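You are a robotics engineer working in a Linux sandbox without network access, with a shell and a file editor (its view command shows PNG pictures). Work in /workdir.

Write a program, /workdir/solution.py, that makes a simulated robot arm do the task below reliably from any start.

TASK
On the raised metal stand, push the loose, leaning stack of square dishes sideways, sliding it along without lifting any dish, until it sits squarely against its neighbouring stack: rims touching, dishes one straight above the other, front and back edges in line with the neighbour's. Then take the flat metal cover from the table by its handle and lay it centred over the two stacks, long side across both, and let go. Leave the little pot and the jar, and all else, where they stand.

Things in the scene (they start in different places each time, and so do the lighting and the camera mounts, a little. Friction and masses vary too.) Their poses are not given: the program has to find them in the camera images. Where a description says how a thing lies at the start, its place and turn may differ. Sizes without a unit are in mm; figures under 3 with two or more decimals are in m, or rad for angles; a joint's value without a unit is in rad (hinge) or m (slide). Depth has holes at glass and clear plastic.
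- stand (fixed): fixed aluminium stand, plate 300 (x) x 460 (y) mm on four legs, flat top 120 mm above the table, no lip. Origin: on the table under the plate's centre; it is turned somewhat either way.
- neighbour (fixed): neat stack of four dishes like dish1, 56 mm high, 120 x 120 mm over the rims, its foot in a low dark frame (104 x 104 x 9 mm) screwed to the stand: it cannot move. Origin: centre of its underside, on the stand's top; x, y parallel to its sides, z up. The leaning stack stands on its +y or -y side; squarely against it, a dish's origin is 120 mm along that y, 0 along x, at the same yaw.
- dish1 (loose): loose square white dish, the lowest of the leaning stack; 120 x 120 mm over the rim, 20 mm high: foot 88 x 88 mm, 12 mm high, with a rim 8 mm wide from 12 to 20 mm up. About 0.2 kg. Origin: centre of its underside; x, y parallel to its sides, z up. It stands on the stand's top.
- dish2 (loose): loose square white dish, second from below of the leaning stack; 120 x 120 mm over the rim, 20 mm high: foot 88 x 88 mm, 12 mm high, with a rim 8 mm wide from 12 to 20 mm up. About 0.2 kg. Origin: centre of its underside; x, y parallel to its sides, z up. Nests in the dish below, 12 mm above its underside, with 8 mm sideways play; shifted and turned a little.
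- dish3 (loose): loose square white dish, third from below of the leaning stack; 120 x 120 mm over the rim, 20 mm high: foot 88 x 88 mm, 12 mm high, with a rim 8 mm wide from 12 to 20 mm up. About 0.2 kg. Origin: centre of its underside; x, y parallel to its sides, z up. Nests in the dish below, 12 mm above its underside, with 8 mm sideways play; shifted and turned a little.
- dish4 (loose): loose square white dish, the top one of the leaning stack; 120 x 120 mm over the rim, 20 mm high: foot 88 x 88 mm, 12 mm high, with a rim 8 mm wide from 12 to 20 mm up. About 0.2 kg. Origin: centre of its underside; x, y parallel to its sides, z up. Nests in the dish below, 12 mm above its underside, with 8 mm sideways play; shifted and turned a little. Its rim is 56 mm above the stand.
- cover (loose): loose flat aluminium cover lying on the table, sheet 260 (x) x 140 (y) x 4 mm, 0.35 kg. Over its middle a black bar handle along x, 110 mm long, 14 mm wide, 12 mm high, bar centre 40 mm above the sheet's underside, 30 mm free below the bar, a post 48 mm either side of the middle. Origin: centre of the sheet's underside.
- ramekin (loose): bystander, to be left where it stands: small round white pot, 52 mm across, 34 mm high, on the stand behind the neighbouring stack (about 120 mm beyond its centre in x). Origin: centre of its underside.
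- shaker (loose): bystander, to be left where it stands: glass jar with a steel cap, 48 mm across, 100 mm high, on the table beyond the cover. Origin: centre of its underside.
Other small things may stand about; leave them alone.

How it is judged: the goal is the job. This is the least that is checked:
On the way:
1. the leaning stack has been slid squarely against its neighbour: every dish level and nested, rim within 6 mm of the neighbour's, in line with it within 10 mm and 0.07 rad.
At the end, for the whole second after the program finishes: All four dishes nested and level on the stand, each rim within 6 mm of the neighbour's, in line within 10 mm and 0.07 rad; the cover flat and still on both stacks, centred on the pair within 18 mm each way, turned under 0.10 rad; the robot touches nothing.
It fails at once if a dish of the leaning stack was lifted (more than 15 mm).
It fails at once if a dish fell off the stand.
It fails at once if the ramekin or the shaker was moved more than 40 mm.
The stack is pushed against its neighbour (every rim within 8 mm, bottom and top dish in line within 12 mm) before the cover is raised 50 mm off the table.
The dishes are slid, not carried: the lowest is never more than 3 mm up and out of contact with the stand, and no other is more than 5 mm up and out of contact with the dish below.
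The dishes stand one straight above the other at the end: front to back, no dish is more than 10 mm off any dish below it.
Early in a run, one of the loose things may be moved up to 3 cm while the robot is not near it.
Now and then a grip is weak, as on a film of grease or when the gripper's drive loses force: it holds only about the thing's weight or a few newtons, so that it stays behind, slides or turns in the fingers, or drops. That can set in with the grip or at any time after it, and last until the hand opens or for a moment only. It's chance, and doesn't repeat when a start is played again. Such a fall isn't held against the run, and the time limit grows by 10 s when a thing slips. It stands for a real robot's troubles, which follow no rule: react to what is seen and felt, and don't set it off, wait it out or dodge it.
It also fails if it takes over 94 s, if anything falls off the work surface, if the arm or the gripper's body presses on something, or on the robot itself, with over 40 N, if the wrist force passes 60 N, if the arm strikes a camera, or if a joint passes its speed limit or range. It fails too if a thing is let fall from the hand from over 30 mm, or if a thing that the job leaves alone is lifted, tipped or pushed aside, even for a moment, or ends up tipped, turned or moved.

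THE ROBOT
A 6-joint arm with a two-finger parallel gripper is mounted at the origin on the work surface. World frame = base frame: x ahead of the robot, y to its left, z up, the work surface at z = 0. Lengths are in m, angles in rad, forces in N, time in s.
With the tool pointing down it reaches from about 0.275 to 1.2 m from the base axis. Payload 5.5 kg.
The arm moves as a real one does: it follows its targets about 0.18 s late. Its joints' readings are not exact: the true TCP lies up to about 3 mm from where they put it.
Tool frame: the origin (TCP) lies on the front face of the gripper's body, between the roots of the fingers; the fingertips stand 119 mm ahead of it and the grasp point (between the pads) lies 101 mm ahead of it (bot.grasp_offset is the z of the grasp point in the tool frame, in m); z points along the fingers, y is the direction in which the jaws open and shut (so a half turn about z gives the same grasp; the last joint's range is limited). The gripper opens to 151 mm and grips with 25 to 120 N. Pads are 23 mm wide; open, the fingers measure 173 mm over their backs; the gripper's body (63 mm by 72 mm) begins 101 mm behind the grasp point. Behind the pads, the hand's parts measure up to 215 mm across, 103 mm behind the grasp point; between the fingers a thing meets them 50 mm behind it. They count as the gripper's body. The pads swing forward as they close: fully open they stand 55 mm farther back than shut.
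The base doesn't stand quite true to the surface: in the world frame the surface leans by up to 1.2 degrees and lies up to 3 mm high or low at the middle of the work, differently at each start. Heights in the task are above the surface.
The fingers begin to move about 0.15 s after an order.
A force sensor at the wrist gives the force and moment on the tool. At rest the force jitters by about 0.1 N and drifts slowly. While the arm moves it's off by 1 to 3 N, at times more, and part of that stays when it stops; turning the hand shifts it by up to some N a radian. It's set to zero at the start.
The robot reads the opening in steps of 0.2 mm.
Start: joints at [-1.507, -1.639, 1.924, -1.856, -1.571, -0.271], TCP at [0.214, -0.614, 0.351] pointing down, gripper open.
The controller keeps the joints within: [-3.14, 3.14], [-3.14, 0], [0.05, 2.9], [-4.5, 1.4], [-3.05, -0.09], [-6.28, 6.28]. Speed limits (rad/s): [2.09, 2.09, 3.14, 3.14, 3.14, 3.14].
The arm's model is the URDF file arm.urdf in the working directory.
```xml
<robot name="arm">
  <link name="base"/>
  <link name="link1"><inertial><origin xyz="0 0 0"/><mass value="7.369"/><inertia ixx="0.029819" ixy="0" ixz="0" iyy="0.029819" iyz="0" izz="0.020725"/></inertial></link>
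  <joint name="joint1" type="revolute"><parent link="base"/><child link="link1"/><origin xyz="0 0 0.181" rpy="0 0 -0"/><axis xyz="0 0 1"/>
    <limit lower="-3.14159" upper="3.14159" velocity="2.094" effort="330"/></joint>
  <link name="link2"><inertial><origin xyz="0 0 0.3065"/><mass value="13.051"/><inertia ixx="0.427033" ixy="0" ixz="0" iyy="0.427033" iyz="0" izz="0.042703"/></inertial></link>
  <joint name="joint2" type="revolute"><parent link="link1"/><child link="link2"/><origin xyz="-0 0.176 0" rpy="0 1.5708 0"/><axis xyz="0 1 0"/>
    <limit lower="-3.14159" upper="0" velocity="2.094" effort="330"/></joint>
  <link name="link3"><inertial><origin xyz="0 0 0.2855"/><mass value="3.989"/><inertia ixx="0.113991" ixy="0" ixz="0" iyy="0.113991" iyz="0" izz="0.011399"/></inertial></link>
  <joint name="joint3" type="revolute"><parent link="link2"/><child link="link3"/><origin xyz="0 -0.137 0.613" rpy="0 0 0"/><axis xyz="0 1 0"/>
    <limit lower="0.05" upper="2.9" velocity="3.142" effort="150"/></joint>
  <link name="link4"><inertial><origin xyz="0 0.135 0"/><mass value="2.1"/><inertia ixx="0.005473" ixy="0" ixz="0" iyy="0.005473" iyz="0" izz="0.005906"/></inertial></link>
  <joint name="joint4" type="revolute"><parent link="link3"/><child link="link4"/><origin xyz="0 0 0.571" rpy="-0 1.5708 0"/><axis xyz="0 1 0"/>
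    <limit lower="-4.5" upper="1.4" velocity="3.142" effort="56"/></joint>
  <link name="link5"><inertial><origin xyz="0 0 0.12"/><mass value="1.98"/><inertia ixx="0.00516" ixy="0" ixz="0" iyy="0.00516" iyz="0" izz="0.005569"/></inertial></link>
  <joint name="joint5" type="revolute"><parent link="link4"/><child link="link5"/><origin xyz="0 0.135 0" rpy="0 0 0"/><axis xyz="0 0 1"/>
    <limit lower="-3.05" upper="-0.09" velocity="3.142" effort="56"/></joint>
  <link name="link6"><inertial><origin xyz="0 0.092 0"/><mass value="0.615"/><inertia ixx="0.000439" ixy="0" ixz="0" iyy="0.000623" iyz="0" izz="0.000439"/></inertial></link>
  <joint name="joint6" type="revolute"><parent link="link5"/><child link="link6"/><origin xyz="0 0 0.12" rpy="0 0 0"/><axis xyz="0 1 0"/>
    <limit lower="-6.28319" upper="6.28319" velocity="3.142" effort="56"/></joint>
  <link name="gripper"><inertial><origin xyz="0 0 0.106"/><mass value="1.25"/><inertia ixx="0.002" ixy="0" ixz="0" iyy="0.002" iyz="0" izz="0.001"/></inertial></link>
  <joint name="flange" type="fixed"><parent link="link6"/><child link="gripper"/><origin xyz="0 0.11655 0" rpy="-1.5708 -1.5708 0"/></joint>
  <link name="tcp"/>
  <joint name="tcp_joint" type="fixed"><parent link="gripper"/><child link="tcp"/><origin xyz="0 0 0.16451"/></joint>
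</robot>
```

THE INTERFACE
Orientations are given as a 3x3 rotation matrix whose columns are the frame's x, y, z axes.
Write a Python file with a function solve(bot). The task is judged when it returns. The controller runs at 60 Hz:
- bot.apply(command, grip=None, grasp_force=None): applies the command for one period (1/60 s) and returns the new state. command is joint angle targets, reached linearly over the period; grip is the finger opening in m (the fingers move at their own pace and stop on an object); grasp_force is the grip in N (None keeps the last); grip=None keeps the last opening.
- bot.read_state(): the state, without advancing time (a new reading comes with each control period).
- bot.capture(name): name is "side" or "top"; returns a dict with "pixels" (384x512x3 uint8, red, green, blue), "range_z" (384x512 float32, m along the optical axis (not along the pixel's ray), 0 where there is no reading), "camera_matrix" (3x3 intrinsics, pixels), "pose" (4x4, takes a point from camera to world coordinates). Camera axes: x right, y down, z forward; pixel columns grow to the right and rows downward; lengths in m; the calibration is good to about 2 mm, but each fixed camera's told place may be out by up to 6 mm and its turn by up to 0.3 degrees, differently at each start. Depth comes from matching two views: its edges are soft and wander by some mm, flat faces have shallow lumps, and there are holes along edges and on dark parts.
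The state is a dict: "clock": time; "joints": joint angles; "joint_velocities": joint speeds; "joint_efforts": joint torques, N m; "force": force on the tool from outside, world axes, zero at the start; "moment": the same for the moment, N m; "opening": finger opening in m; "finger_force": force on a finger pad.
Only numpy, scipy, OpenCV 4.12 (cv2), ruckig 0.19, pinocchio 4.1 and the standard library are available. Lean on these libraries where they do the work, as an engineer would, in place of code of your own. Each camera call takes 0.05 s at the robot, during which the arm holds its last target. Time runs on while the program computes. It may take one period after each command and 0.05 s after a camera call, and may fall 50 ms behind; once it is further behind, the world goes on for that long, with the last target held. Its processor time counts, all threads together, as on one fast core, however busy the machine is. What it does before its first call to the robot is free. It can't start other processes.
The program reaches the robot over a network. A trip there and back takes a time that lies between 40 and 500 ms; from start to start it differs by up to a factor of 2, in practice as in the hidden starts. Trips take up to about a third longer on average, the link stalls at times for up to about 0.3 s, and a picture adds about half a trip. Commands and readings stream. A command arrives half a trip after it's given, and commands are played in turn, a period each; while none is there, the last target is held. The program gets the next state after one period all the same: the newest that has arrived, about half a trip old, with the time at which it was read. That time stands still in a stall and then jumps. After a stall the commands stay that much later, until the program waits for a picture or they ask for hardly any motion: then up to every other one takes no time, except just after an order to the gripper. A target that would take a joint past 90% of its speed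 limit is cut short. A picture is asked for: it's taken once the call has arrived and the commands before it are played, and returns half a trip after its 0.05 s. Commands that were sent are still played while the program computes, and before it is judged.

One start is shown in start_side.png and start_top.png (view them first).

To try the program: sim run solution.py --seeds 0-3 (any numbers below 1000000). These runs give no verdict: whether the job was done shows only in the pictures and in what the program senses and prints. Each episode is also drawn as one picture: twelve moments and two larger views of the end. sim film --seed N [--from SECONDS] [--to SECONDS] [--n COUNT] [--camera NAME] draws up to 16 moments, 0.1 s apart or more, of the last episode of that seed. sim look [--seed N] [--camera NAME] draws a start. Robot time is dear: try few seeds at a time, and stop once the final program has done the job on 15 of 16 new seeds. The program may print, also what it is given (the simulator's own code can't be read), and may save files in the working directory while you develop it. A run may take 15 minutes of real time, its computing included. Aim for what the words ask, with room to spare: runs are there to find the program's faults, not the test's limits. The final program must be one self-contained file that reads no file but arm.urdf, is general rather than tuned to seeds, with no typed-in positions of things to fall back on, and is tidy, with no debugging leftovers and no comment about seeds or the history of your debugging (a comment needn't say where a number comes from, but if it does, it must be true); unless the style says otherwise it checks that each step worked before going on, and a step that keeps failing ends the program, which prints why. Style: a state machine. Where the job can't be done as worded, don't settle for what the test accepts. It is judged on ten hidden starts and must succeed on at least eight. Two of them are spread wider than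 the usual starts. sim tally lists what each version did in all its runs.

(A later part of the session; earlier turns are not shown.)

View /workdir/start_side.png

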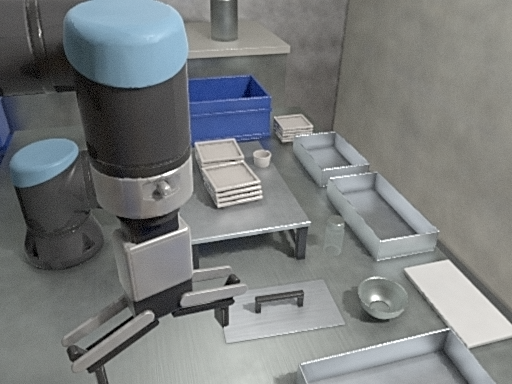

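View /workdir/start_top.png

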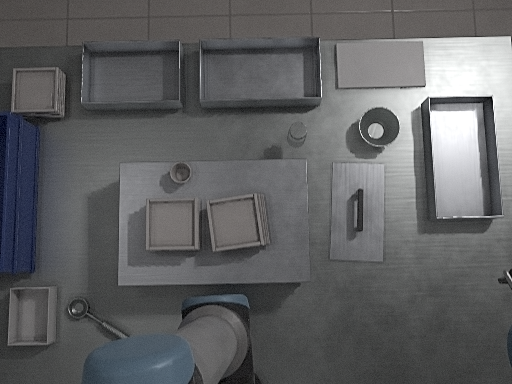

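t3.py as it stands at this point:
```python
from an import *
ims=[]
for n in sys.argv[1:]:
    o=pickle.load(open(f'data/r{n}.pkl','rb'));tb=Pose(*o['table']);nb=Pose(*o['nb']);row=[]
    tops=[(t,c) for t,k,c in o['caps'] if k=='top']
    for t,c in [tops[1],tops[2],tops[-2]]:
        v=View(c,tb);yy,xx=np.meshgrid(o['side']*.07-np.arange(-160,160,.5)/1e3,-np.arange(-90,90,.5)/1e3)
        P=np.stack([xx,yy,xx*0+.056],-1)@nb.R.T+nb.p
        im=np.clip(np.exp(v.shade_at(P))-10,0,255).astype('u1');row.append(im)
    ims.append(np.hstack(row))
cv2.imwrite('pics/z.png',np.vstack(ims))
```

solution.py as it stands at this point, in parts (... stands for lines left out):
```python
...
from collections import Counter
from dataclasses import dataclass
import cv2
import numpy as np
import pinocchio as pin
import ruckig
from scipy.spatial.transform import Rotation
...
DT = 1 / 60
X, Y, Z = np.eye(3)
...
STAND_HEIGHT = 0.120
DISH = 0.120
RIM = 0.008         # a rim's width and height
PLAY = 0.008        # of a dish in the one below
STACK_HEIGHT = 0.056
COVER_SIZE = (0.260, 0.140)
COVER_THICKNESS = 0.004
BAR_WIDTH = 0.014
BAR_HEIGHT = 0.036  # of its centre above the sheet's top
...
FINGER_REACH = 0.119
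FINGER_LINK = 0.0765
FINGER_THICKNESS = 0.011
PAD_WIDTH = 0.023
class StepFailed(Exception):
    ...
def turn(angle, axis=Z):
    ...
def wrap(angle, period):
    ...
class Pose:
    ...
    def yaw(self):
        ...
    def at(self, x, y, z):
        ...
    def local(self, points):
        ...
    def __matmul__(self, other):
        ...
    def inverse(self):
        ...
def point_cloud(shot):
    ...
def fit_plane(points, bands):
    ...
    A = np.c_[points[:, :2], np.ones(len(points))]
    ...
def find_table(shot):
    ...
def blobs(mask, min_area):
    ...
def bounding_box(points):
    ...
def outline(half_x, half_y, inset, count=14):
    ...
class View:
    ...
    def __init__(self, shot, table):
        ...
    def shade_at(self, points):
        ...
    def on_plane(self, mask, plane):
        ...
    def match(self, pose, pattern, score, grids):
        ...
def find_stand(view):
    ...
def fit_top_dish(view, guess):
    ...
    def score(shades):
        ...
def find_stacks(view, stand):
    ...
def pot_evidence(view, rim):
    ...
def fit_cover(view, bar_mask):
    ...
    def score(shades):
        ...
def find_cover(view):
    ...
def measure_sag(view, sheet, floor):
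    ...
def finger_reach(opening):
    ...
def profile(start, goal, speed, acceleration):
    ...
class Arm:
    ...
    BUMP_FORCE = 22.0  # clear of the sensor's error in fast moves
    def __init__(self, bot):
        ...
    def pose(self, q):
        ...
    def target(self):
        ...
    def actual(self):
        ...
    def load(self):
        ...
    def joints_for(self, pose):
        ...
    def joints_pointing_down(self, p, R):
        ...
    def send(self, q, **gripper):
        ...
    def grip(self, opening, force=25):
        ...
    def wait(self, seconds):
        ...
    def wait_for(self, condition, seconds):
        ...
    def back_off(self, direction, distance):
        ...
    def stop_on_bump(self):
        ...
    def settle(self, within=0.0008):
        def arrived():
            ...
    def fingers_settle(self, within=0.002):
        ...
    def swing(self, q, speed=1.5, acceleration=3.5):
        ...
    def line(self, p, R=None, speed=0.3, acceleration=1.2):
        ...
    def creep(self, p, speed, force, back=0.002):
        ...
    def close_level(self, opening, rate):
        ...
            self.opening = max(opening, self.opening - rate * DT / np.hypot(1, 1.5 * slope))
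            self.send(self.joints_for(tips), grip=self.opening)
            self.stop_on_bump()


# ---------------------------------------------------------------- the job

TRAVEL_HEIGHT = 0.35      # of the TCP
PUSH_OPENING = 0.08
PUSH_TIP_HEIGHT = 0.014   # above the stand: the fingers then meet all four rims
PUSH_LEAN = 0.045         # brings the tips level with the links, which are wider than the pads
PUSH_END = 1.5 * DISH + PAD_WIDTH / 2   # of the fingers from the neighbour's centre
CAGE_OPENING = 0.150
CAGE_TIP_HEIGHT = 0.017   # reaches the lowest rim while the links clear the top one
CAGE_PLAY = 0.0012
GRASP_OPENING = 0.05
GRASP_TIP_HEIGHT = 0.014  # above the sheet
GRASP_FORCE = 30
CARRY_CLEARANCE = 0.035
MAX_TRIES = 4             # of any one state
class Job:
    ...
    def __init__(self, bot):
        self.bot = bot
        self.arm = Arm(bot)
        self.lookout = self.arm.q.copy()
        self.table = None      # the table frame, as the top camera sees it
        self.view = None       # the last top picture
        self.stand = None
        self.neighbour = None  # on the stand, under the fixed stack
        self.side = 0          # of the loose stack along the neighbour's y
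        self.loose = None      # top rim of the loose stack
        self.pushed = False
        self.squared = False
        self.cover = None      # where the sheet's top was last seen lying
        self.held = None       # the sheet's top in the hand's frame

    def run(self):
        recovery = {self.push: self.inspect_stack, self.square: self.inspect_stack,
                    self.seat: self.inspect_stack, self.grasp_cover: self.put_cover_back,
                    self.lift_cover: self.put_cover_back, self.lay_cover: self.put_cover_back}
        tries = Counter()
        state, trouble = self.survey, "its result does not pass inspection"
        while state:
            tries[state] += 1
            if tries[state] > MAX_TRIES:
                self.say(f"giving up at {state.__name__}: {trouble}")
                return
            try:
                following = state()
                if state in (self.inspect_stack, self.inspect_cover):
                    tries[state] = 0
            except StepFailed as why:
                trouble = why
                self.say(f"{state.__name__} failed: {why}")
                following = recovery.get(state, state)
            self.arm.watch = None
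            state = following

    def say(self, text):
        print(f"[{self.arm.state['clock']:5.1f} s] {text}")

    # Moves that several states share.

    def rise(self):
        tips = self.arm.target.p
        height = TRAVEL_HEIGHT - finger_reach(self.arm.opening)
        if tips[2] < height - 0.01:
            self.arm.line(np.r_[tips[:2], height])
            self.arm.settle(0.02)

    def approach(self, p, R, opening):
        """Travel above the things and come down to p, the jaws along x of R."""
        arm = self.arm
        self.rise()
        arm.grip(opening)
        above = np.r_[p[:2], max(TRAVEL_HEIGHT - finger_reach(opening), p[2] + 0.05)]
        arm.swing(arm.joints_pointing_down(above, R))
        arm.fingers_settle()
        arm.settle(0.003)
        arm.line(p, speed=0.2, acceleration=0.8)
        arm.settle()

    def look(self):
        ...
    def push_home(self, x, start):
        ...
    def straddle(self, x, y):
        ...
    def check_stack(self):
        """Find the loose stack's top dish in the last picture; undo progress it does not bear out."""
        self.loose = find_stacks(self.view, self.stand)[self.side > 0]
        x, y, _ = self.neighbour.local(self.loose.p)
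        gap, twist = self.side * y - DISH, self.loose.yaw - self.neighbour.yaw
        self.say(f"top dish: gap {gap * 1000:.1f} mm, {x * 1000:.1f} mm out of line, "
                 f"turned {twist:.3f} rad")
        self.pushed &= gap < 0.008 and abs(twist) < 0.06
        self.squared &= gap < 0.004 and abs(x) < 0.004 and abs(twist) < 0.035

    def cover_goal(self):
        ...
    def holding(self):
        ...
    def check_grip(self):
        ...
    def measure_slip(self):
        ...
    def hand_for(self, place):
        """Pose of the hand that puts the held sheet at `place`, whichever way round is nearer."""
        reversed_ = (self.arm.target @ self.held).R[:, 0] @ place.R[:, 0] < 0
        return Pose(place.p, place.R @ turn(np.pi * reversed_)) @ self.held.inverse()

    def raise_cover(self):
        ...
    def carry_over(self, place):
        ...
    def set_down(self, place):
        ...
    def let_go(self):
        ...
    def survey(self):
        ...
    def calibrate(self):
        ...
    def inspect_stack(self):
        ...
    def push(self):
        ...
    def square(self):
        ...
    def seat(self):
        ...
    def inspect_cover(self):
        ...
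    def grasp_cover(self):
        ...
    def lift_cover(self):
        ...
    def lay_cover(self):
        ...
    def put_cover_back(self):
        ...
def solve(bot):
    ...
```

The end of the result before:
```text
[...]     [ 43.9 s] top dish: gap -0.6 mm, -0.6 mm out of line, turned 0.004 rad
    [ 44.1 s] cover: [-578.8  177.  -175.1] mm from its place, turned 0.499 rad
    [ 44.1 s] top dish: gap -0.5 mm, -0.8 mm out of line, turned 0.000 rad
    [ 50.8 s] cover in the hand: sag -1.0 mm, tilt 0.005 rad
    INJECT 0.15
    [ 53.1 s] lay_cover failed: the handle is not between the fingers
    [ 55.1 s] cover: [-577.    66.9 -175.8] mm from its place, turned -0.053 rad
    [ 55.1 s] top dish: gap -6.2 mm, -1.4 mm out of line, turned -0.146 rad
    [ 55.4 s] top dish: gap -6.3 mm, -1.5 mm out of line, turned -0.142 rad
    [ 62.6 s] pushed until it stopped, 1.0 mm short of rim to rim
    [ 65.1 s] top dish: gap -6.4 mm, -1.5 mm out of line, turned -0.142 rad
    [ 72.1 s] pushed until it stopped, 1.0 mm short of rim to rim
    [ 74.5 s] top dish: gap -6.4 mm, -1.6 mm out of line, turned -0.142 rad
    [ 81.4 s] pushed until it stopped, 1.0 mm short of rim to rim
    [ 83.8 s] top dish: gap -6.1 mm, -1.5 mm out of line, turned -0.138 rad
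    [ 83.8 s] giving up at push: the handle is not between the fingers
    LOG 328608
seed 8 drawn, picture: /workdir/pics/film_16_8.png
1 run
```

```bash
cd /workdir; python3 t3.py 328608 290790; sim film --seed 8 --from 52.4 --to 54.6 --n 12 --camera side; sim film --seed 6 --from 50 --to 57 --n 12 --camera side; ls -t pics | head -3
```

View /workdir/pics/z.png

View /workdir/pics/film_16_8.png

```text
picture: /workdir/pics/part_0_8.png
picture: /workdir/pics/part_1_6.png
part_1_6.png
part_0_8.png
z.png
```

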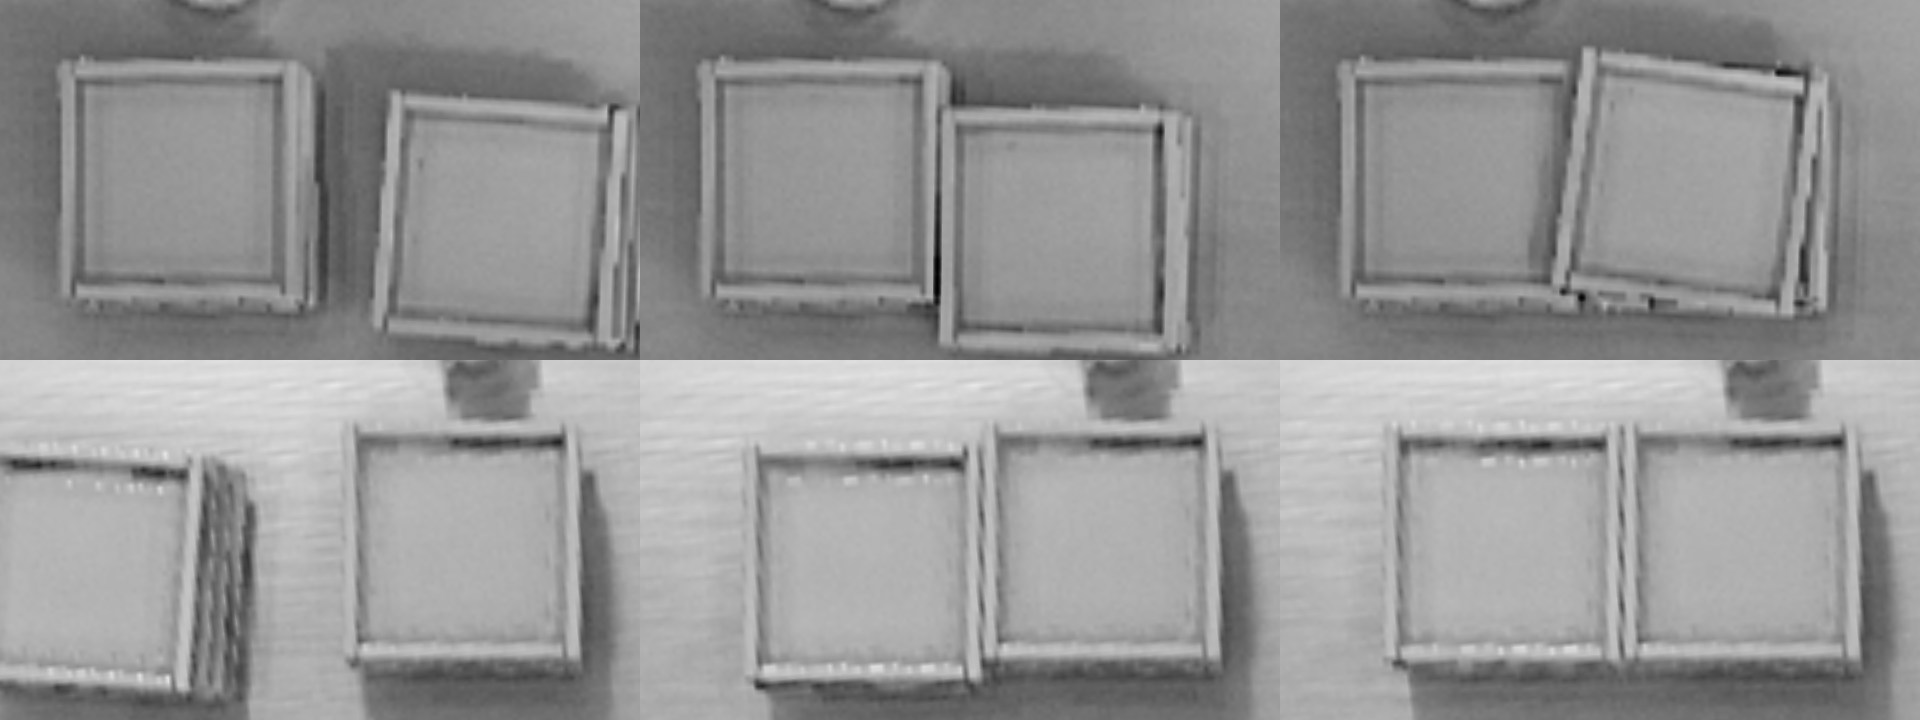

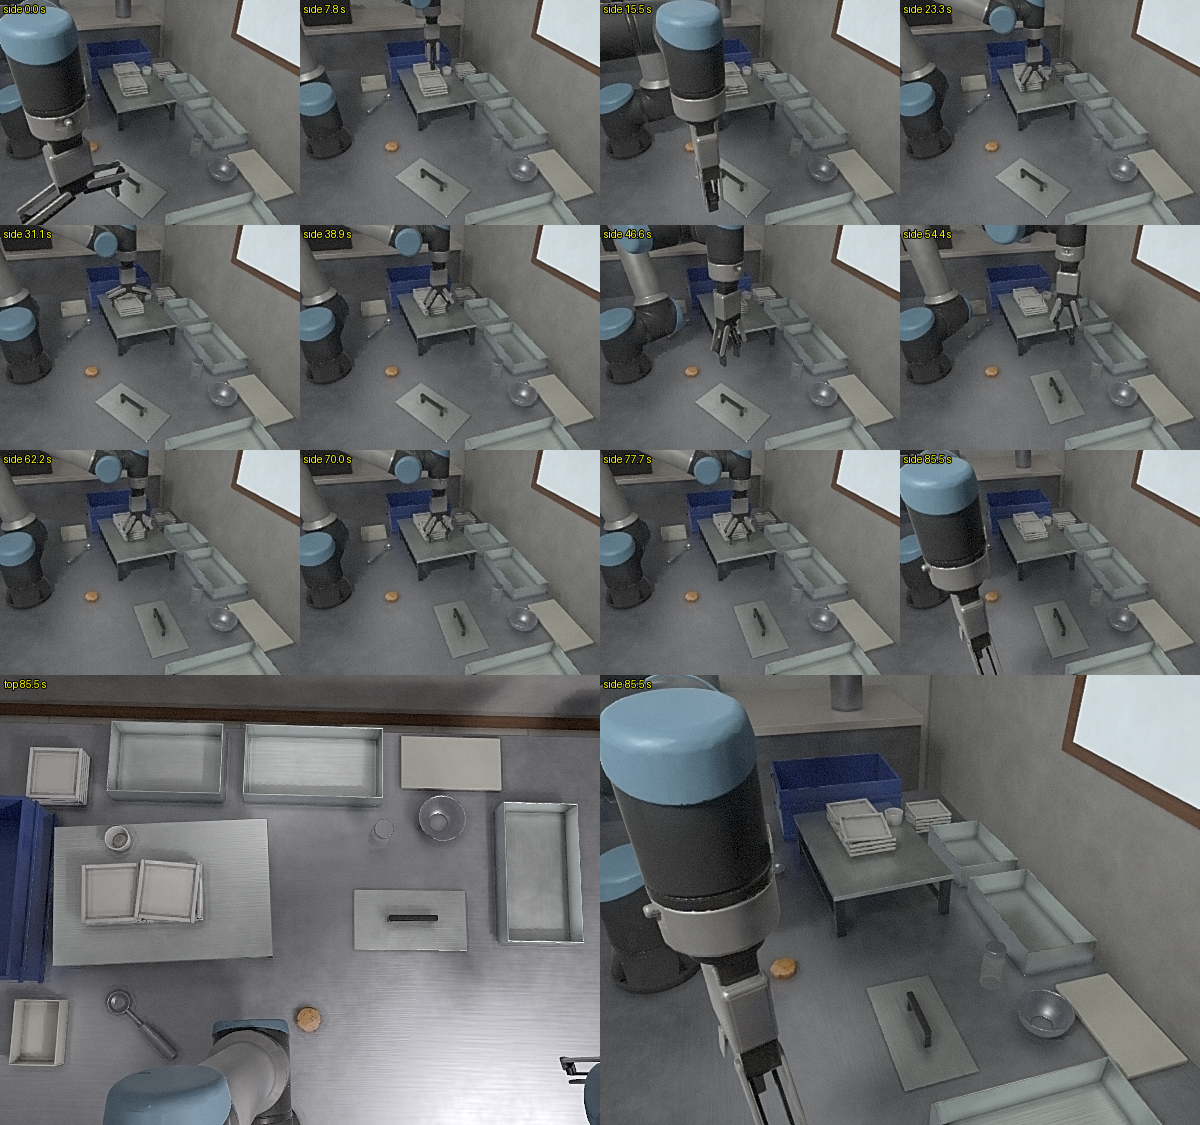

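View /workdir/pics/part_0_8.png

View /workdir/pics/part_1_6.png

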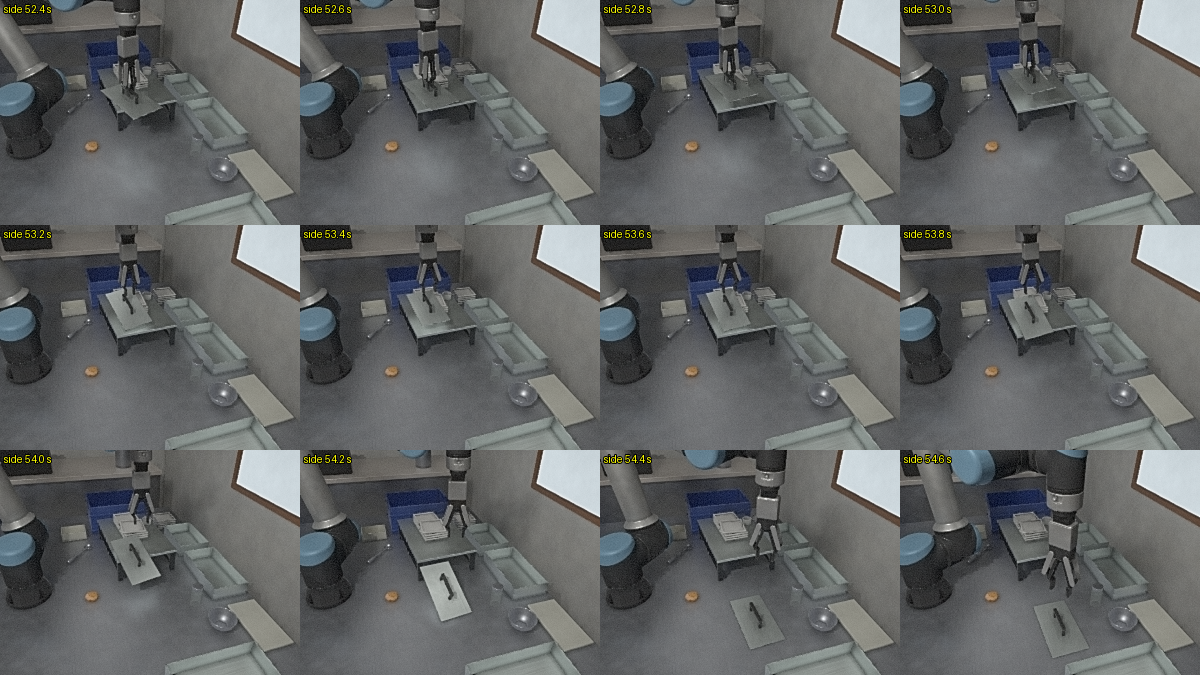

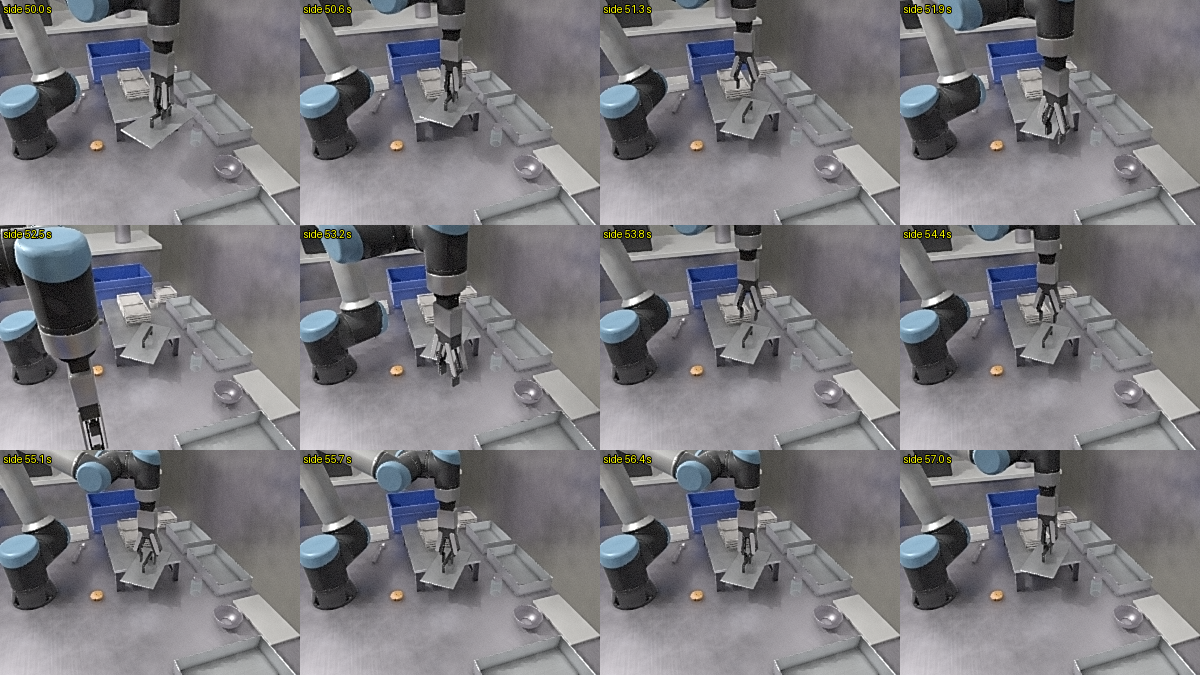

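```bash
cd /workdir; python3 - <<'E'
s=open('part2.py').read()
def rep(a,b):
    global s
    assert a in s,a
    s=s.replace(a,b)
rep("TRAVEL_HEIGHT = 0.35 ","TRAVEL_HEIGHT = 0.39 ")
rep('''        tries = Counter()
        state, trouble = self.survey, "its result does not pass inspection"
''','''        tries, trouble = Counter(), {}
        state = self.survey
''')
rep('''                self.say(f"giving up at {state.__name__}: {trouble}")
''','''                why = trouble.get(state, "the result of this step keeps being lost")
                self.say(f"giving up at {state.__name__}: {why}")
''')
rep("                trouble = why\n","                trouble[state] = why\n")
rep('''        self.pushed &= gap''','''        if gap < -0.005:
            raise StepFailed("the top dish lies on the neighbour's rim")
        self.pushed &= gap''')
rep('''        if tips[2] < height - 0.01:''','''        if tips[2] < height - 0.01 and np.abs(self.arm.q - self.lookout)[:5].max() > 1e-6:''')
s=s.replace(" and np.abs(self.arm.q - self.lookout)[:5].max() > 1e-6:",":")
rep("        self.lookout = self.arm.q.copy()\n",'''        start = self.arm.target   # clear of the top camera's view
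        self.lookout = self.arm.joints_for(Pose(np.r_[start.p[:2], self.travel_level()], start.R))
''')
rep('''    def rise(self):
        tips = self.arm.target.p
        height = TRAVEL_HEIGHT - finger_reach(self.arm.opening)
        if tips[2] < height - 0.01:
            self.arm.line(np.r_[tips[:2], height])
''','''    def travel_level(self):
        """Height of the fingertips when the hand travels."""
        return TRAVEL_HEIGHT - finger_reach(self.arm.opening)

    def rise(self):
        tips = self.arm.target.p
        if tips[2] < self.travel_level() - 0.025:
            self.arm.line(np.r_[tips[:2], self.travel_level()])
''')
rep("max(TRAVEL_HEIGHT - finger_reach(opening), p[2] + 0.05)","max(self.travel_level(), p[2] + 0.05)")
rep("reversed_ =","flipped =");rep("np.pi * reversed_","np.pi * flipped")
open('part2.py','w').write(s)
E
cat part1.py part2.py > solution.py; cat solution.py wrap.py > dev.py; sed -n '/^# -* moving/,$p' solution.py; awk 'length>100' solution.py
```

```bash
cd /workdir; sim run solution.py --seeds 100-103
```

```text
# ---------------------------------------------------------------- moving

def finger_reach(opening):
    """How far the fingertips stand ahead of the TCP; they swing back as they open."""
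    shut = -0.026
    sine = shut + opening / (2 * FINGER_LINK)
    return FINGER_REACH - FINGER_LINK * (np.sqrt(1 - shut**2) - np.sqrt(1 - sine**2))


def profile(start, goal, speed, acceleration):
    """Jerk-limited motion from rest to rest, one row per control period."""
    n = len(start)
    request, motion = ruckig.InputParameter(n), ruckig.Trajectory(n)
    request.current_position, request.target_position = list(start), list(goal)
    request.max_velocity, request.max_acceleration = [speed] * n, [acceleration] * n
    request.max_jerk = [8 * acceleration] * n
    request.synchronization = ruckig.Synchronization.Phase
    ruckig.Ruckig(n).calculate(request, motion)
    return [np.array(motion.at_time(min(t, motion.duration))[0])
            for t in np.arange(DT, motion.duration + 1.5 * DT, DT)]


class Arm:
    """Moves the point between the fingertips, in the table frame."""

    BUMP_FORCE = 22.0  # clear of the sensor's error in fast moves

    def __init__(self, bot):
        self.model = pin.buildModelFromUrdf("arm.urdf")
        self.data = self.model.createData()
        self.tcp = self.model.getFrameId("tcp")
        self.bot = bot
        self.state = bot.read_state()
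        self.q = np.array(self.state["joints"])
        self.opening = self.state["opening"]
        self.table = Pose(np.zeros(3), np.eye(3))
        self.rest_force = self.state["force"]
        self.watch = None  # an extra check, called every period

    def pose(self, q):
        pin.framesForwardKinematics(self.model, self.data, np.asarray(q))
        tcp = self.data.oMf[self.tcp]
        tip = tcp.translation + tcp.rotation[:, 2] * finger_reach(self.opening)
        return Pose(self.table.local(tip), self.table.R.T @ tcp.rotation)

    @property
    def target(self):
        return self.pose(self.q)

    @property
    def actual(self):
        return self.pose(self.state["joints"])

    @property
    def load(self):
        """Force on the hand since it last came to rest."""
        return np.linalg.norm(self.state["force"] - self.rest_force)

    def joints_for(self, pose):
        R = self.table.R @ pose.R
        p = self.table.at(*pose.p) - R[:, 2] * finger_reach(self.opening)
        q = self.q.copy()
        for _ in range(100):
            J = pin.computeFrameJacobian(self.model, self.data, q, self.tcp, pin.LOCAL_WORLD_ALIGNED)
            tcp = pin.updateFramePlacement(self.model, self.data, self.tcp)
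            error = np.r_[p - tcp.translation, pin.log3(R @ tcp.rotation.T)]
            if np.abs(error).max() < 1e-6:
                break
            step = np.linalg.solve(J, error)
            q += step * min(1, 0.2 / np.abs(step).max())
        else:
            raise StepFailed("a pose is out of reach")
        if np.any(q < self.model.lowerPositionLimit) or np.any(q > self.model.upperPositionLimit):
            raise StepFailed("a pose is outside the joints' range")
        return q

    def joints_pointing_down(self, p, R):
        """Fingers along -z of the frame R and jaws along its x, with little turn of the wrist."""
        jaws = R[:, 0] if R[:, 0] @ self.target.R[:, 1] > 0 else -R[:, 0]
        q = self.joints_for(Pose(p, np.c_[np.cross(jaws, -R[:, 2]), jaws, -R[:, 2]]))
        roll = np.clip(self.q[5], -np.pi / 2, np.pi / 2)
        q[5] = roll + wrap(q[5] - roll, np.pi)
        return q

    def send(self, q, **gripper):
        self.q = q
        self.state = self.bot.apply(q, **gripper)
        if self.watch:
            self.watch()

    def grip(self, opening, force=25):
        self.opening = opening
        self.send(self.q, grip=opening, grasp_force=force)

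    def wait(self, seconds):
        end = self.state["clock"] + seconds
        while self.state["clock"] < end:
            self.send(self.q)

    def wait_for(self, condition, seconds):
        end = self.state["clock"] + seconds
        while not condition():
            if self.state["clock"] > end:
                return False
            self.send(self.q)
        return True

    def back_off(self, direction, distance):
        self.send(self.joints_for(Pose(self.actual.p - direction * distance, self.target.R)))

    def stop_on_bump(self):
        if np.linalg.norm(self.state["force"]) > self.BUMP_FORCE:
            way = self.target.p - self.actual.p
            if np.linalg.norm(way) < 0.001:
                way = -self.table.R.T @ self.state["force"]
            self.back_off(way / np.linalg.norm(way), 0.005)
            self.wait(0.5)
            raise StepFailed("the hand ran into something")

    def settle(self, within=0.0008):
        def arrived():
            self.stop_on_bump()
            return np.linalg.norm(self.actual.p - self.target.p) < within

        if not self.wait_for(arrived, 2.5):
            raise StepFailed("the arm does not reach its target")
        self.rest_force = self.state["force"]

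    def fingers_settle(self, within=0.002):
        if not self.wait_for(lambda: abs(self.state["opening"] - self.opening) < within, 2.0):
            raise StepFailed("the fingers do not reach their opening")

    def swing(self, q, speed=1.5, acceleration=3.5):
        """Free move in joint space."""
        for row in profile(self.q, q, speed, acceleration):
            self.send(row)
            self.stop_on_bump()

    def line(self, p, R=None, speed=0.3, acceleration=1.2):
        """Free move along a straight line, turning evenly on the way."""
        start = self.target
        spin = np.zeros(3) if R is None else pin.log3(R @ start.R.T)
        length = max(np.linalg.norm(p - start.p), 0.2 * np.linalg.norm(spin), 1e-6)
        for (s,) in profile([0], [length], speed, acceleration):
            s /= length
            self.send(self.joints_for(Pose(start.p + s * (p - start.p), pin.exp3(s * spin) @ start.R)))
            self.stop_on_bump()

    def creep(self, p, speed, force, back=0.002):
        """Go towards p until the load reaches `force`; returns where that was, or None.

        The target never leads the hand by much, so a stall of the link cannot
        drive the hand deep into a contact.
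        """
        start = self.target
        length = np.linalg.norm(p - start.p)
        direction = (p - start.p) / max(length, 1e-9)
        s = 0.0
        while s < length:
            lead = s - (self.actual.p - start.p) @ direction
            if lead < 0.3 * speed + 0.0001:
                s = min(length, s + speed * DT)
            self.send(self.joints_for(Pose(start.p + s * direction, start.R)))
            if self.load > force:
                contact = self.actual.p
                self.back_off(direction, back)
                self.wait_for(lambda: (self.actual.p - contact) @ direction < -back / 2, 1.0)
                return contact
        return None

    def close_level(self, opening, rate):
        """Narrow the jaws while the arm makes up for their swing, so the tips keep their height."""
        tips = self.target
        while self.opening > opening:
            slope = (finger_reach(self.opening - 1e-4) - finger_reach(self.opening)) / 1e-4
            self.opening = max(opening, self.opening - rate * DT / np.hypot(1, 1.5 * slope))
            self.send(self.joints_for(tips), grip=self.opening)
            self.stop_on_bump()


# ---------------------------------------------------------------- the job

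TRAVEL_HEIGHT = 0.39      # of the TCP
PUSH_OPENING = 0.08
PUSH_TIP_HEIGHT = 0.014   # above the stand: the fingers then meet all four rims
PUSH_LEAN = 0.045         # brings the tips level with the links, which are wider than the pads
PUSH_END = 1.5 * DISH + PAD_WIDTH / 2   # of the fingers from the neighbour's centre
CAGE_OPENING = 0.150
CAGE_TIP_HEIGHT = 0.017   # reaches the lowest rim while the links clear the top one
CAGE_PLAY = 0.0012
GRASP_OPENING = 0.05
GRASP_TIP_HEIGHT = 0.014  # above the sheet
GRASP_FORCE = 30
CARRY_CLEARANCE = 0.035
MAX_TRIES = 4             # of any one state


class Job:
    """The state machine: each state is a method that returns the next state.

    survey > calibrate > inspect_stack > push > inspect_stack > square > seat > inspect_stack
    > inspect_cover > grasp_cover > lift_cover > lay_cover > inspect_cover
    """

    def __init__(self, bot):
        self.bot = bot
        self.arm = Arm(bot)
        start = self.arm.target   # clear of the top camera's view
        self.lookout = self.arm.joints_for(Pose(np.r_[start.p[:2], self.travel_level()], start.R))
        self.table = None      # the table frame, as the top camera sees it
        self.view = None       # the last top picture
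        self.stand = None
        self.neighbour = None  # on the stand, under the fixed stack
        self.side = 0          # of the loose stack along the neighbour's y
        self.loose = None      # top rim of the loose stack
        self.pushed = False
        self.squared = False
        self.cover = None      # where the sheet's top was last seen lying
        self.held = None       # the sheet's top in the hand's frame

    def run(self):
        recovery = {self.push: self.inspect_stack, self.square: self.inspect_stack,
                    self.seat: self.inspect_stack, self.grasp_cover: self.put_cover_back,
                    self.lift_cover: self.put_cover_back, self.lay_cover: self.put_cover_back}
        tries, trouble = Counter(), {}
        state = self.survey
        while state:
            tries[state] += 1
            if tries[state] > MAX_TRIES:
                why = trouble.get(state, "the result of this step keeps being lost")
                self.say(f"giving up at {state.__name__}: {why}")
                return
            try:
                following = state()
                if state in (self.inspect_stack, self.inspect_cover):
                    tries[state] = 0
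            except StepFailed as why:
                trouble[state] = why
                self.say(f"{state.__name__} failed: {why}")
                following = recovery.get(state, state)
            self.arm.watch = None
            state = following

    def say(self, text):
        print(f"[{self.arm.state['clock']:5.1f} s] {text}")

    # Moves that several states share.

    def travel_level(self):
        """Height of the fingertips when the hand travels."""
        return TRAVEL_HEIGHT - finger_reach(self.arm.opening)

    def rise(self):
        tips = self.arm.target.p
        if tips[2] < self.travel_level() - 0.025:
            self.arm.line(np.r_[tips[:2], self.travel_level()])
            self.arm.settle(0.02)

    def approach(self, p, R, opening):
        """Travel above the things and come down to p, the jaws along x of R."""
        arm = self.arm
        self.rise()
        arm.grip(opening)
        above = np.r_[p[:2], max(self.travel_level(), p[2] + 0.05)]
        arm.swing(arm.joints_pointing_down(above, R))
        arm.fingers_settle()
        arm.settle(0.003)
        arm.line(p, speed=0.2, acceleration=0.8)
        arm.settle()

    def look(self):
        """Take the arm out of the top camera's way and take a picture."""
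        self.rise()
        self.arm.swing(np.r_[self.lookout[:5], self.arm.q[5]])
        self.arm.settle(0.03)
        shot = self.bot.capture("top")
        if self.table is None:
            self.table = self.arm.table = find_table(shot)
        self.view = View(shot, self.table)

    def push_home(self, x, start):
        """Push with the sides of both fingers until the stack stops; returns the gap then left."""
        arm, frame, side = self.arm, self.neighbour, self.side
        self.approach(frame.at(x, side * start, PUSH_TIP_HEIGHT),
                      frame.R @ turn(-side * PUSH_LEAN, X), PUSH_OPENING)
        for short, speed in ((0.025, 0.025), (0.004, 0.012), (-0.005, 0.004)):
            if PUSH_END + short > start:
                continue
            goal = frame.at(x, side * (PUSH_END + short), PUSH_TIP_HEIGHT)
            contact = arm.creep(goal, speed, force=12, back=0.006)
            if contact is not None:
                gap = side * frame.local(contact)[1] - PUSH_END
                self.say(f"pushed until it stopped, {gap * 1000:.1f} mm short of rim to rim")
                arm.settle(0.001)
                return gap
        raise StepFailed("the stack did not meet its neighbour")

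    def straddle(self, x, y):
        """Lower the open jaws round the stack, moving over if a lower rim is in the way."""
        arm, frame = self.arm, self.neighbour
        beside_top_rim = STACK_HEIGHT - RIM
        self.approach(frame.at(x, y, beside_top_rim), frame.R, CAGE_OPENING)
        for shift in (0, -PLAY, PLAY):
            arm.line(frame.at(x + shift, y, beside_top_rim))
            arm.settle()
            if arm.creep(frame.at(x + shift, y, CAGE_TIP_HEIGHT), 0.015, force=4) is None:
                arm.settle()
                return
            arm.line(frame.at(x + shift, y, beside_top_rim))
        raise StepFailed("the jaws do not fit round the stack")

    def check_stack(self):
        """Find the loose stack's top dish in the last picture; undo progress it does not bear out."""
        self.loose = find_stacks(self.view, self.stand)[self.side > 0]
        x, y, _ = self.neighbour.local(self.loose.p)
        gap, twist = self.side * y - DISH, self.loose.yaw - self.neighbour.yaw
        self.say(f"top dish: gap {gap * 1000:.1f} mm, {x * 1000:.1f} mm out of line, "
                 f"turned {twist:.3f} rad")
        if gap < -0.005:
            raise StepFailed("the top dish lies on the neighbour's rim")
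        self.pushed &= gap < 0.008 and abs(twist) < 0.06
        self.squared &= gap < 0.004 and abs(x) < 0.004 and abs(twist) < 0.035

    def cover_goal(self):
        top = self.neighbour.at(0, self.side * DISH / 2, STACK_HEIGHT + COVER_THICKNESS)
        return Pose(top, self.neighbour.R @ turn(np.pi / 2))

    def holding(self):
        return abs(self.arm.state["opening"] - BAR_WIDTH) < 0.005

    def check_grip(self):
        if not self.holding():
            raise StepFailed("the handle is not between the fingers")

    def measure_slip(self):
        """See how the cover hangs in the hand; returns its sag and tilt since the last look."""
        shot = self.bot.capture("side")
        view = View(shot, find_table(shot))
        sheet = self.arm.actual @ self.held
        sag, tilt = measure_sag(view, sheet, floor=STAND_HEIGHT + STACK_HEIGHT + 0.006)
        self.say(f"cover in the hand: sag {sag * 1000:.1f} mm, tilt {tilt:.3f} rad")
        sag = sag if sag > 0.003 else 0           # less is within the camera's error
        tilt = tilt if abs(tilt) > 0.025 else 0
        bar = Pose((BAR_HEIGHT - sag) * Z, turn(tilt, Y))
        self.held = self.held @ bar @ Pose(-BAR_HEIGHT * Z, np.eye(3))
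        return sag, tilt

    def hand_for(self, place):
        """Pose of the hand that puts the held sheet at `place`, whichever way round is nearer."""
        flipped = (self.arm.target @ self.held).R[:, 0] @ place.R[:, 0] < 0
        return Pose(place.p, place.R @ turn(np.pi * flipped)) @ self.held.inverse()

    def raise_cover(self):
        """Lift straight up until all of the sheet is clear above the stacks."""
        sheet = self.arm.target @ self.held
        lowest = sheet.p[2] - np.abs(sheet.R[2, :2]) @ COVER_SIZE / 2
        lift = self.cover_goal().p[2] + CARRY_CLEARANCE - lowest
        self.arm.line(self.arm.target.p + max(lift, 0) * Z, speed=0.25, acceleration=0.7)
        self.arm.settle(0.002)

    def carry_over(self, place):
        hand = self.hand_for(place)
        self.arm.line(np.r_[hand.p[:2], self.arm.target.p[2]], hand.R, speed=0.3, acceleration=0.6)
        self.arm.settle(0.002)

    def set_down(self, place):
        """Lower the cover until it is felt to rest, and let go."""
        arm = self.arm
        rest = self.hand_for(place)
        arm.line(rest.p + CARRY_CLEARANCE * Z, rest.R, speed=0.2, acceleration=0.6)
        arm.settle(0.001)
        contact = arm.creep(rest.p + 0.008 * Z, 0.015, force=6, back=0.002)
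        if contact is None:
            contact = arm.creep(rest.p - 0.011 * Z, 0.0035, force=5, back=0.001)
        if contact is None and arm.load < 2.5:
            raise StepFailed("the cover's weight is not taken off the hand")
        self.say(f"cover set down {(arm.actual.p - rest.p)[2] * 1000:.1f} mm from the expected height")
        self.let_go()

    def let_go(self):
        self.arm.watch = self.held = None
        self.arm.grip(GRASP_OPENING)
        self.arm.fingers_settle()

    # States.

    def survey(self):
        """Find the two stacks; the fixed one has the little pot behind it."""
        self.look()
        self.stand = find_stand(self.view)
        rims = find_stacks(self.view, self.stand)
        evidence = [pot_evidence(self.view, rim) for rim in rims]
        if max(evidence) < 2 * min(evidence) + 20:
            raise StepFailed("cannot tell which stack is the fixed one")
        fixed = int(np.argmax(evidence))
        self.side = 1 if fixed == 0 else -1
        self.neighbour = Pose(rims[fixed].at(0, 0, -STACK_HEIGHT), rims[fixed].R)
        return self.calibrate

    def calibrate(self):
        """Touch the floor and two walls of the fixed stack's top dish, to tie camera to arm."""
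        arm, frame = self.arm, self.neighbour
        doubt = 0.014
        wall = DISH / 2 - RIM
        expected = np.array([wall - FINGER_THICKNESS, self.side * (wall - PAD_WIDTH / 2),
                             STACK_HEIGHT - RIM])
        directions = np.array([X, self.side * Y, -Z])
        self.approach(frame.at(*(expected - doubt * directions.sum(0))), frame.R, 0.0)
        error = np.zeros(3)
        for axis, speed in ((2, 0.0035), (0, 0.006), (1, 0.006)):
            goal = arm.target.p + frame.R @ directions[axis] * 2.2 * doubt
            contact = arm.creep(goal, speed, force=3.5, back=0.003)
            if contact is None:
                raise StepFailed("the fingers did not find the fixed stack")
            error[axis] = frame.local(contact)[axis] - expected[axis]
            arm.settle()
        arm.table = arm.table @ Pose(frame.R @ error, np.eye(3))
        self.say(f"camera and arm differ by {np.round(error * 1000, 1)} mm")
        return self.inspect_stack

    def inspect_stack(self):
        """See where the loose stack stands and choose what it needs next."""
        self.look()
        self.check_stack()
        if self.squared:
            return self.inspect_cover
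        return self.square if self.pushed else self.push

    def push(self):
        """Slide the stack against its neighbour, which takes out its twist and sideways lean."""
        top = self.neighbour.inverse() @ self.loose
        far_corner = self.side * top.p[1] + np.abs(top.R[1, :2]).sum() * DISH / 2
        self.push_home(top.p[0], far_corner + 3 * PLAY + 0.005 + PAD_WIDTH / 2)
        self.pushed = True
        return self.inspect_stack

    def square(self):
        """Cage the front and back rims between the pads, without gripping, and slide them in line."""
        arm, frame = self.arm, self.neighbour
        x, y, _ = frame.local(self.loose.p)
        self.straddle(x, y)
        try:
            arm.close_level(DISH + CAGE_PLAY, rate=0.03)
            arm.fingers_settle()
            arm.line(frame.at(0, y, CAGE_TIP_HEIGHT), speed=0.025, acceleration=0.1)
            arm.settle(0.001)
        finally:
            arm.grip(DISH + 0.018)
            arm.fingers_settle(0.005)
        return self.seat

    def seat(self):
        """Close whatever gap the squaring has left."""
        gap = self.side * self.neighbour.local(self.loose.p)[1] - DISH
        if self.push_home(0, PUSH_END + gap + 0.012) > 0.003:
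            raise StepFailed("the stack stops short of its neighbour")
        self.squared = True
        return self.inspect_stack

    def inspect_cover(self):
        """Finish if the cover lies in its place. While it is off the stacks, watch them too."""
        self.look()
        self.cover = find_cover(self.view)
        goal = self.cover_goal()
        offset = goal.local(self.cover.p)
        twist = wrap(self.cover.yaw - goal.yaw, np.pi)
        self.say(f"cover: {np.round(offset * 1000, 1)} mm from its place, turned {twist:.3f} rad")
        if np.abs(offset).max() < 0.009 and abs(twist) < 0.05 and self.cover.R[2, 2] > 0.999:
            self.say("done")
            return None
        if self.cover.p[2] < STAND_HEIGHT / 4:
            self.check_stack()
        return self.grasp_cover if self.squared else self.inspect_stack

    def grasp_cover(self):
        arm = self.arm
        self.approach(self.cover.at(0, 0, GRASP_TIP_HEIGHT),
                      self.cover.R @ turn(np.pi / 2), GRASP_OPENING)
        arm.close_level(BAR_WIDTH - 0.006, rate=0.05)
        arm.grip(0.0, GRASP_FORCE)
        firm = arm.wait_for(lambda: arm.state["finger_force"] > 0.7 * GRASP_FORCE, 1.5)
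        self.check_grip()
        if not firm:
            raise StepFailed("the grip is weak")
        arm.wait(0.15)
        hand = arm.actual
        sheet = Pose(hand.p - GRASP_TIP_HEIGHT * self.cover.R[:, 2], self.cover.R)
        self.held = hand.inverse() @ sheet
        return self.lift_cover

    def lift_cover(self):
        """Lift the cover and make sure of the grip before taking it over the stand."""
        self.arm.watch = self.check_grip
        self.raise_cover()
        sag, tilt = self.measure_slip()
        if sag > 0.007 or abs(tilt) > 0.06:
            raise StepFailed("the cover has slipped in the fingers")
        if self.arm.state["finger_force"] < 0.5 * GRASP_FORCE:
            raise StepFailed("the grip has gone weak")
        return self.lay_cover

    def lay_cover(self):
        self.arm.watch = self.check_grip
        self.carry_over(self.cover_goal())
        self.measure_slip()
        self.set_down(self.cover_goal())
        return self.inspect_cover

    def put_cover_back(self):
        """After trouble with the cover: if it is still in the hand, return it to where it lay."""
        if self.held and self.holding():
            self.arm.watch = self.check_grip
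            self.raise_cover()
            self.carry_over(self.cover)
            self.set_down(self.cover)
        else:
            self.let_go()
        return self.inspect_cover


def solve(bot):
    Job(bot).run()
    if np.percentile(np.abs(misfit), 80) > 0.007 or np.median(sheet.local(bar_points)[:, 2]) < 0.012:
            J = pin.computeFrameJacobian(self.model, self.data, q, self.tcp, pin.LOCAL_WORLD_ALIGNED)
            self.send(self.joints_for(Pose(start.p + s * (p - start.p), pin.exp3(s * spin) @ start.R)))
        """Find the loose stack's top dish in the last picture; undo progress it does not bear out."""
        self.say(f"cover set down {(arm.actual.p - rest.p)[2] * 1000:.1f} mm from the expected height")
        """Cage the front and back rims between the pads, without gripping, and slide them in line."""
```

```text
seed 100: ran (61.36 s, 0.57 s of it while the program computed)
  peaks (forces smoothed over 0.04 s; joint_speed as a share of its limit): {'wrist_N': 13.47, 'joint_speed': 0.71}
  printed:
    [ 11.2 s] camera and arm differ by [0.6 8.7 6.5] mm
    [ 13.6 s] top dish: gap 53.1 mm, 10.4 mm out of line, turned 0.033 rad
    [ 22.9 s] pushed until it stopped, 1.4 mm short of rim to rim
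    [ 25.4 s] top dish: gap 0.4 mm, 7.6 mm out of line, turned 0.008 rad
    [ 40.0 s] pushed until it stopped, 1.4 mm short of rim to rim
    [ 42.6 s] top dish: gap 0.5 mm, 1.2 mm out of line, turned 0.000 rad
    [ 43.0 s] cover: [-477.7  143.  -176. ] mm from its place, turned -1.310 rad
    [ 43.0 s] top dish: gap 0.5 mm, 1.3 mm out of line, turned 0.000 rad
    [ 49.3 s] cover in the hand: sag -1.2 mm, tilt 0.001 rad
    [ 52.0 s] cover in the hand: sag 1.7 mm, tilt 0.002 rad
    [ 57.1 s] cover set down 1.9 mm from the expected height
    [ 59.9 s] cover: [-0.2  0.3  0.2] mm from its place, turned -0.002 rad
    [ 59.9 s] done
seed 101: ran (64.81 s, 0.58 s of it while the program computed)
  peaks (forces smoothed over 0.04 s; joint_speed as a share of its limit): {'wrist_N': 15.38, 'joint_speed': 0.72}
  printed:
    [ 13.6 s] camera and arm differ by [-0.8  0.8  4.2] mm
    [ 15.8 s] top dish: gap 82.6 mm, -25.3 mm out of line, turned 0.062 rad
    [ 26.4 s] pushed until it stopped, 1.2 mm short of rim to rim
    [ 29.2 s] top dish: gap 1.3 mm, -28.4 mm out of line, turned -0.005 rad
    [ 44.4 s] pushed until it stopped, 1.3 mm short of rim to rim
    [ 47.1 s] top dish: gap 1.3 mm, -0.6 mm out of line, turned 0.000 rad
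    [ 47.3 s] cover: [-325.8   83.1 -176.9] mm from its place, turned -1.221 rad
    [ 47.3 s] top dish: gap 1.1 mm, -0.7 mm out of line, turned 0.000 rad
    [ 53.5 s] cover in the hand: sag -3.4 mm, tilt -0.012 rad
    [ 55.6 s] cover in the hand: sag -1.3 mm, tilt -0.000 rad
    [ 60.8 s] cover set down -0.2 mm from the expected height
    [ 63.4 s] cover: [ 0.4 -0.3  0.3] mm from its place, turned 0.005 rad
    [ 63.4 s] done
seed 102: ran (65.09 s, 0.56 s of it while the program computed)
  peaks (forces smoothed over 0.04 s; joint_speed as a share of its limit): {'wrist_N': 14.48, 'joint_speed': 0.72}
  printed:
    [ 12.8 s] camera and arm differ by [-8.  -4.6 -1. ] mm
    [ 15.0 s] top dish: gap 82.9 mm, -23.7 mm out of line, turned 0.029 rad
    [ 25.9 s] pushed until it stopped, 1.1 mm short of rim to rim
    [ 28.7 s] top dish: gap 0.7 mm, -23.6 mm out of line, turned -0.009 rad
    [ 43.7 s] pushed until it stopped, 1.1 mm short of rim to rim
    [ 46.4 s] top dish: gap -0.6 mm, -1.4 mm out of line, turned -0.001 rad
    [ 46.6 s] cover: [-441.3 -124.1 -176. ] mm from its place, turned 0.982 rad
    [ 46.6 s] top dish: gap -0.4 mm, -1.7 mm out of line, turned -0.001 rad
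    [ 53.2 s] cover in the hand: sag -0.5 mm, tilt -0.008 rad
    [ 55.7 s] cover in the hand: sag -2.0 mm, tilt -0.009 rad
    [ 61.0 s] cover set down -1.0 mm from the expected height
    [ 63.6 s] cover: [-0.9  1.  -0. ] mm from its place, turned 0.007 rad
    [ 63.6 s] done
seed 103: ran (65.05 s, 0.61 s of it while the program computed)
  peaks (forces smoothed over 0.04 s; joint_speed as a share of its limit): {'wrist_N': 15.55, 'joint_speed': 0.72}
  printed:
    [ 15.8 s] camera and arm differ by [-0.5 -5.6 -0.7] mm
    [ 18.4 s] top dish: gap 40.8 mm, 4.1 mm out of line, turned 0.009 rad
    [ 27.1 s] pushed until it stopped, 1.2 mm short of rim to rim
    [ 29.5 s] top dish: gap 0.2 mm, 9.1 mm out of line, turned 0.004 rad
    [ 44.2 s] pushed until it stopped, 1.2 mm short of rim to rim
    [ 46.6 s] top dish: gap 0.4 mm, 0.3 mm out of line, turned -0.004 rad
    [ 46.9 s] cover: [-400.2   60.  -175.1] mm from its place, turned -1.091 rad
    [ 46.9 s] top dish: gap 0.5 mm, 0.3 mm out of line, turned -0.008 rad
    [ 53.3 s] cover in the hand: sag -2.6 mm, tilt 0.001 rad
    [ 55.6 s] cover in the hand: sag -3.5 mm, tilt 0.004 rad
    [ 60.8 s] cover set down 0.1 mm from the expected height
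    [ 63.6 s] cover: [-0.7 -0.6 -0.2] mm from its place, turned -0.003 rad
    [ 63.6 s] done
seed 100 drawn, picture: /workdir/pics/film_20_100.png
seed 101 drawn, picture: /workdir/pics/film_20_101.png
seed 102 drawn, picture: /workdir/pics/film_20_102.png
seed 103 drawn, picture: /workdir/pics/film_20_103.png
4 run
```

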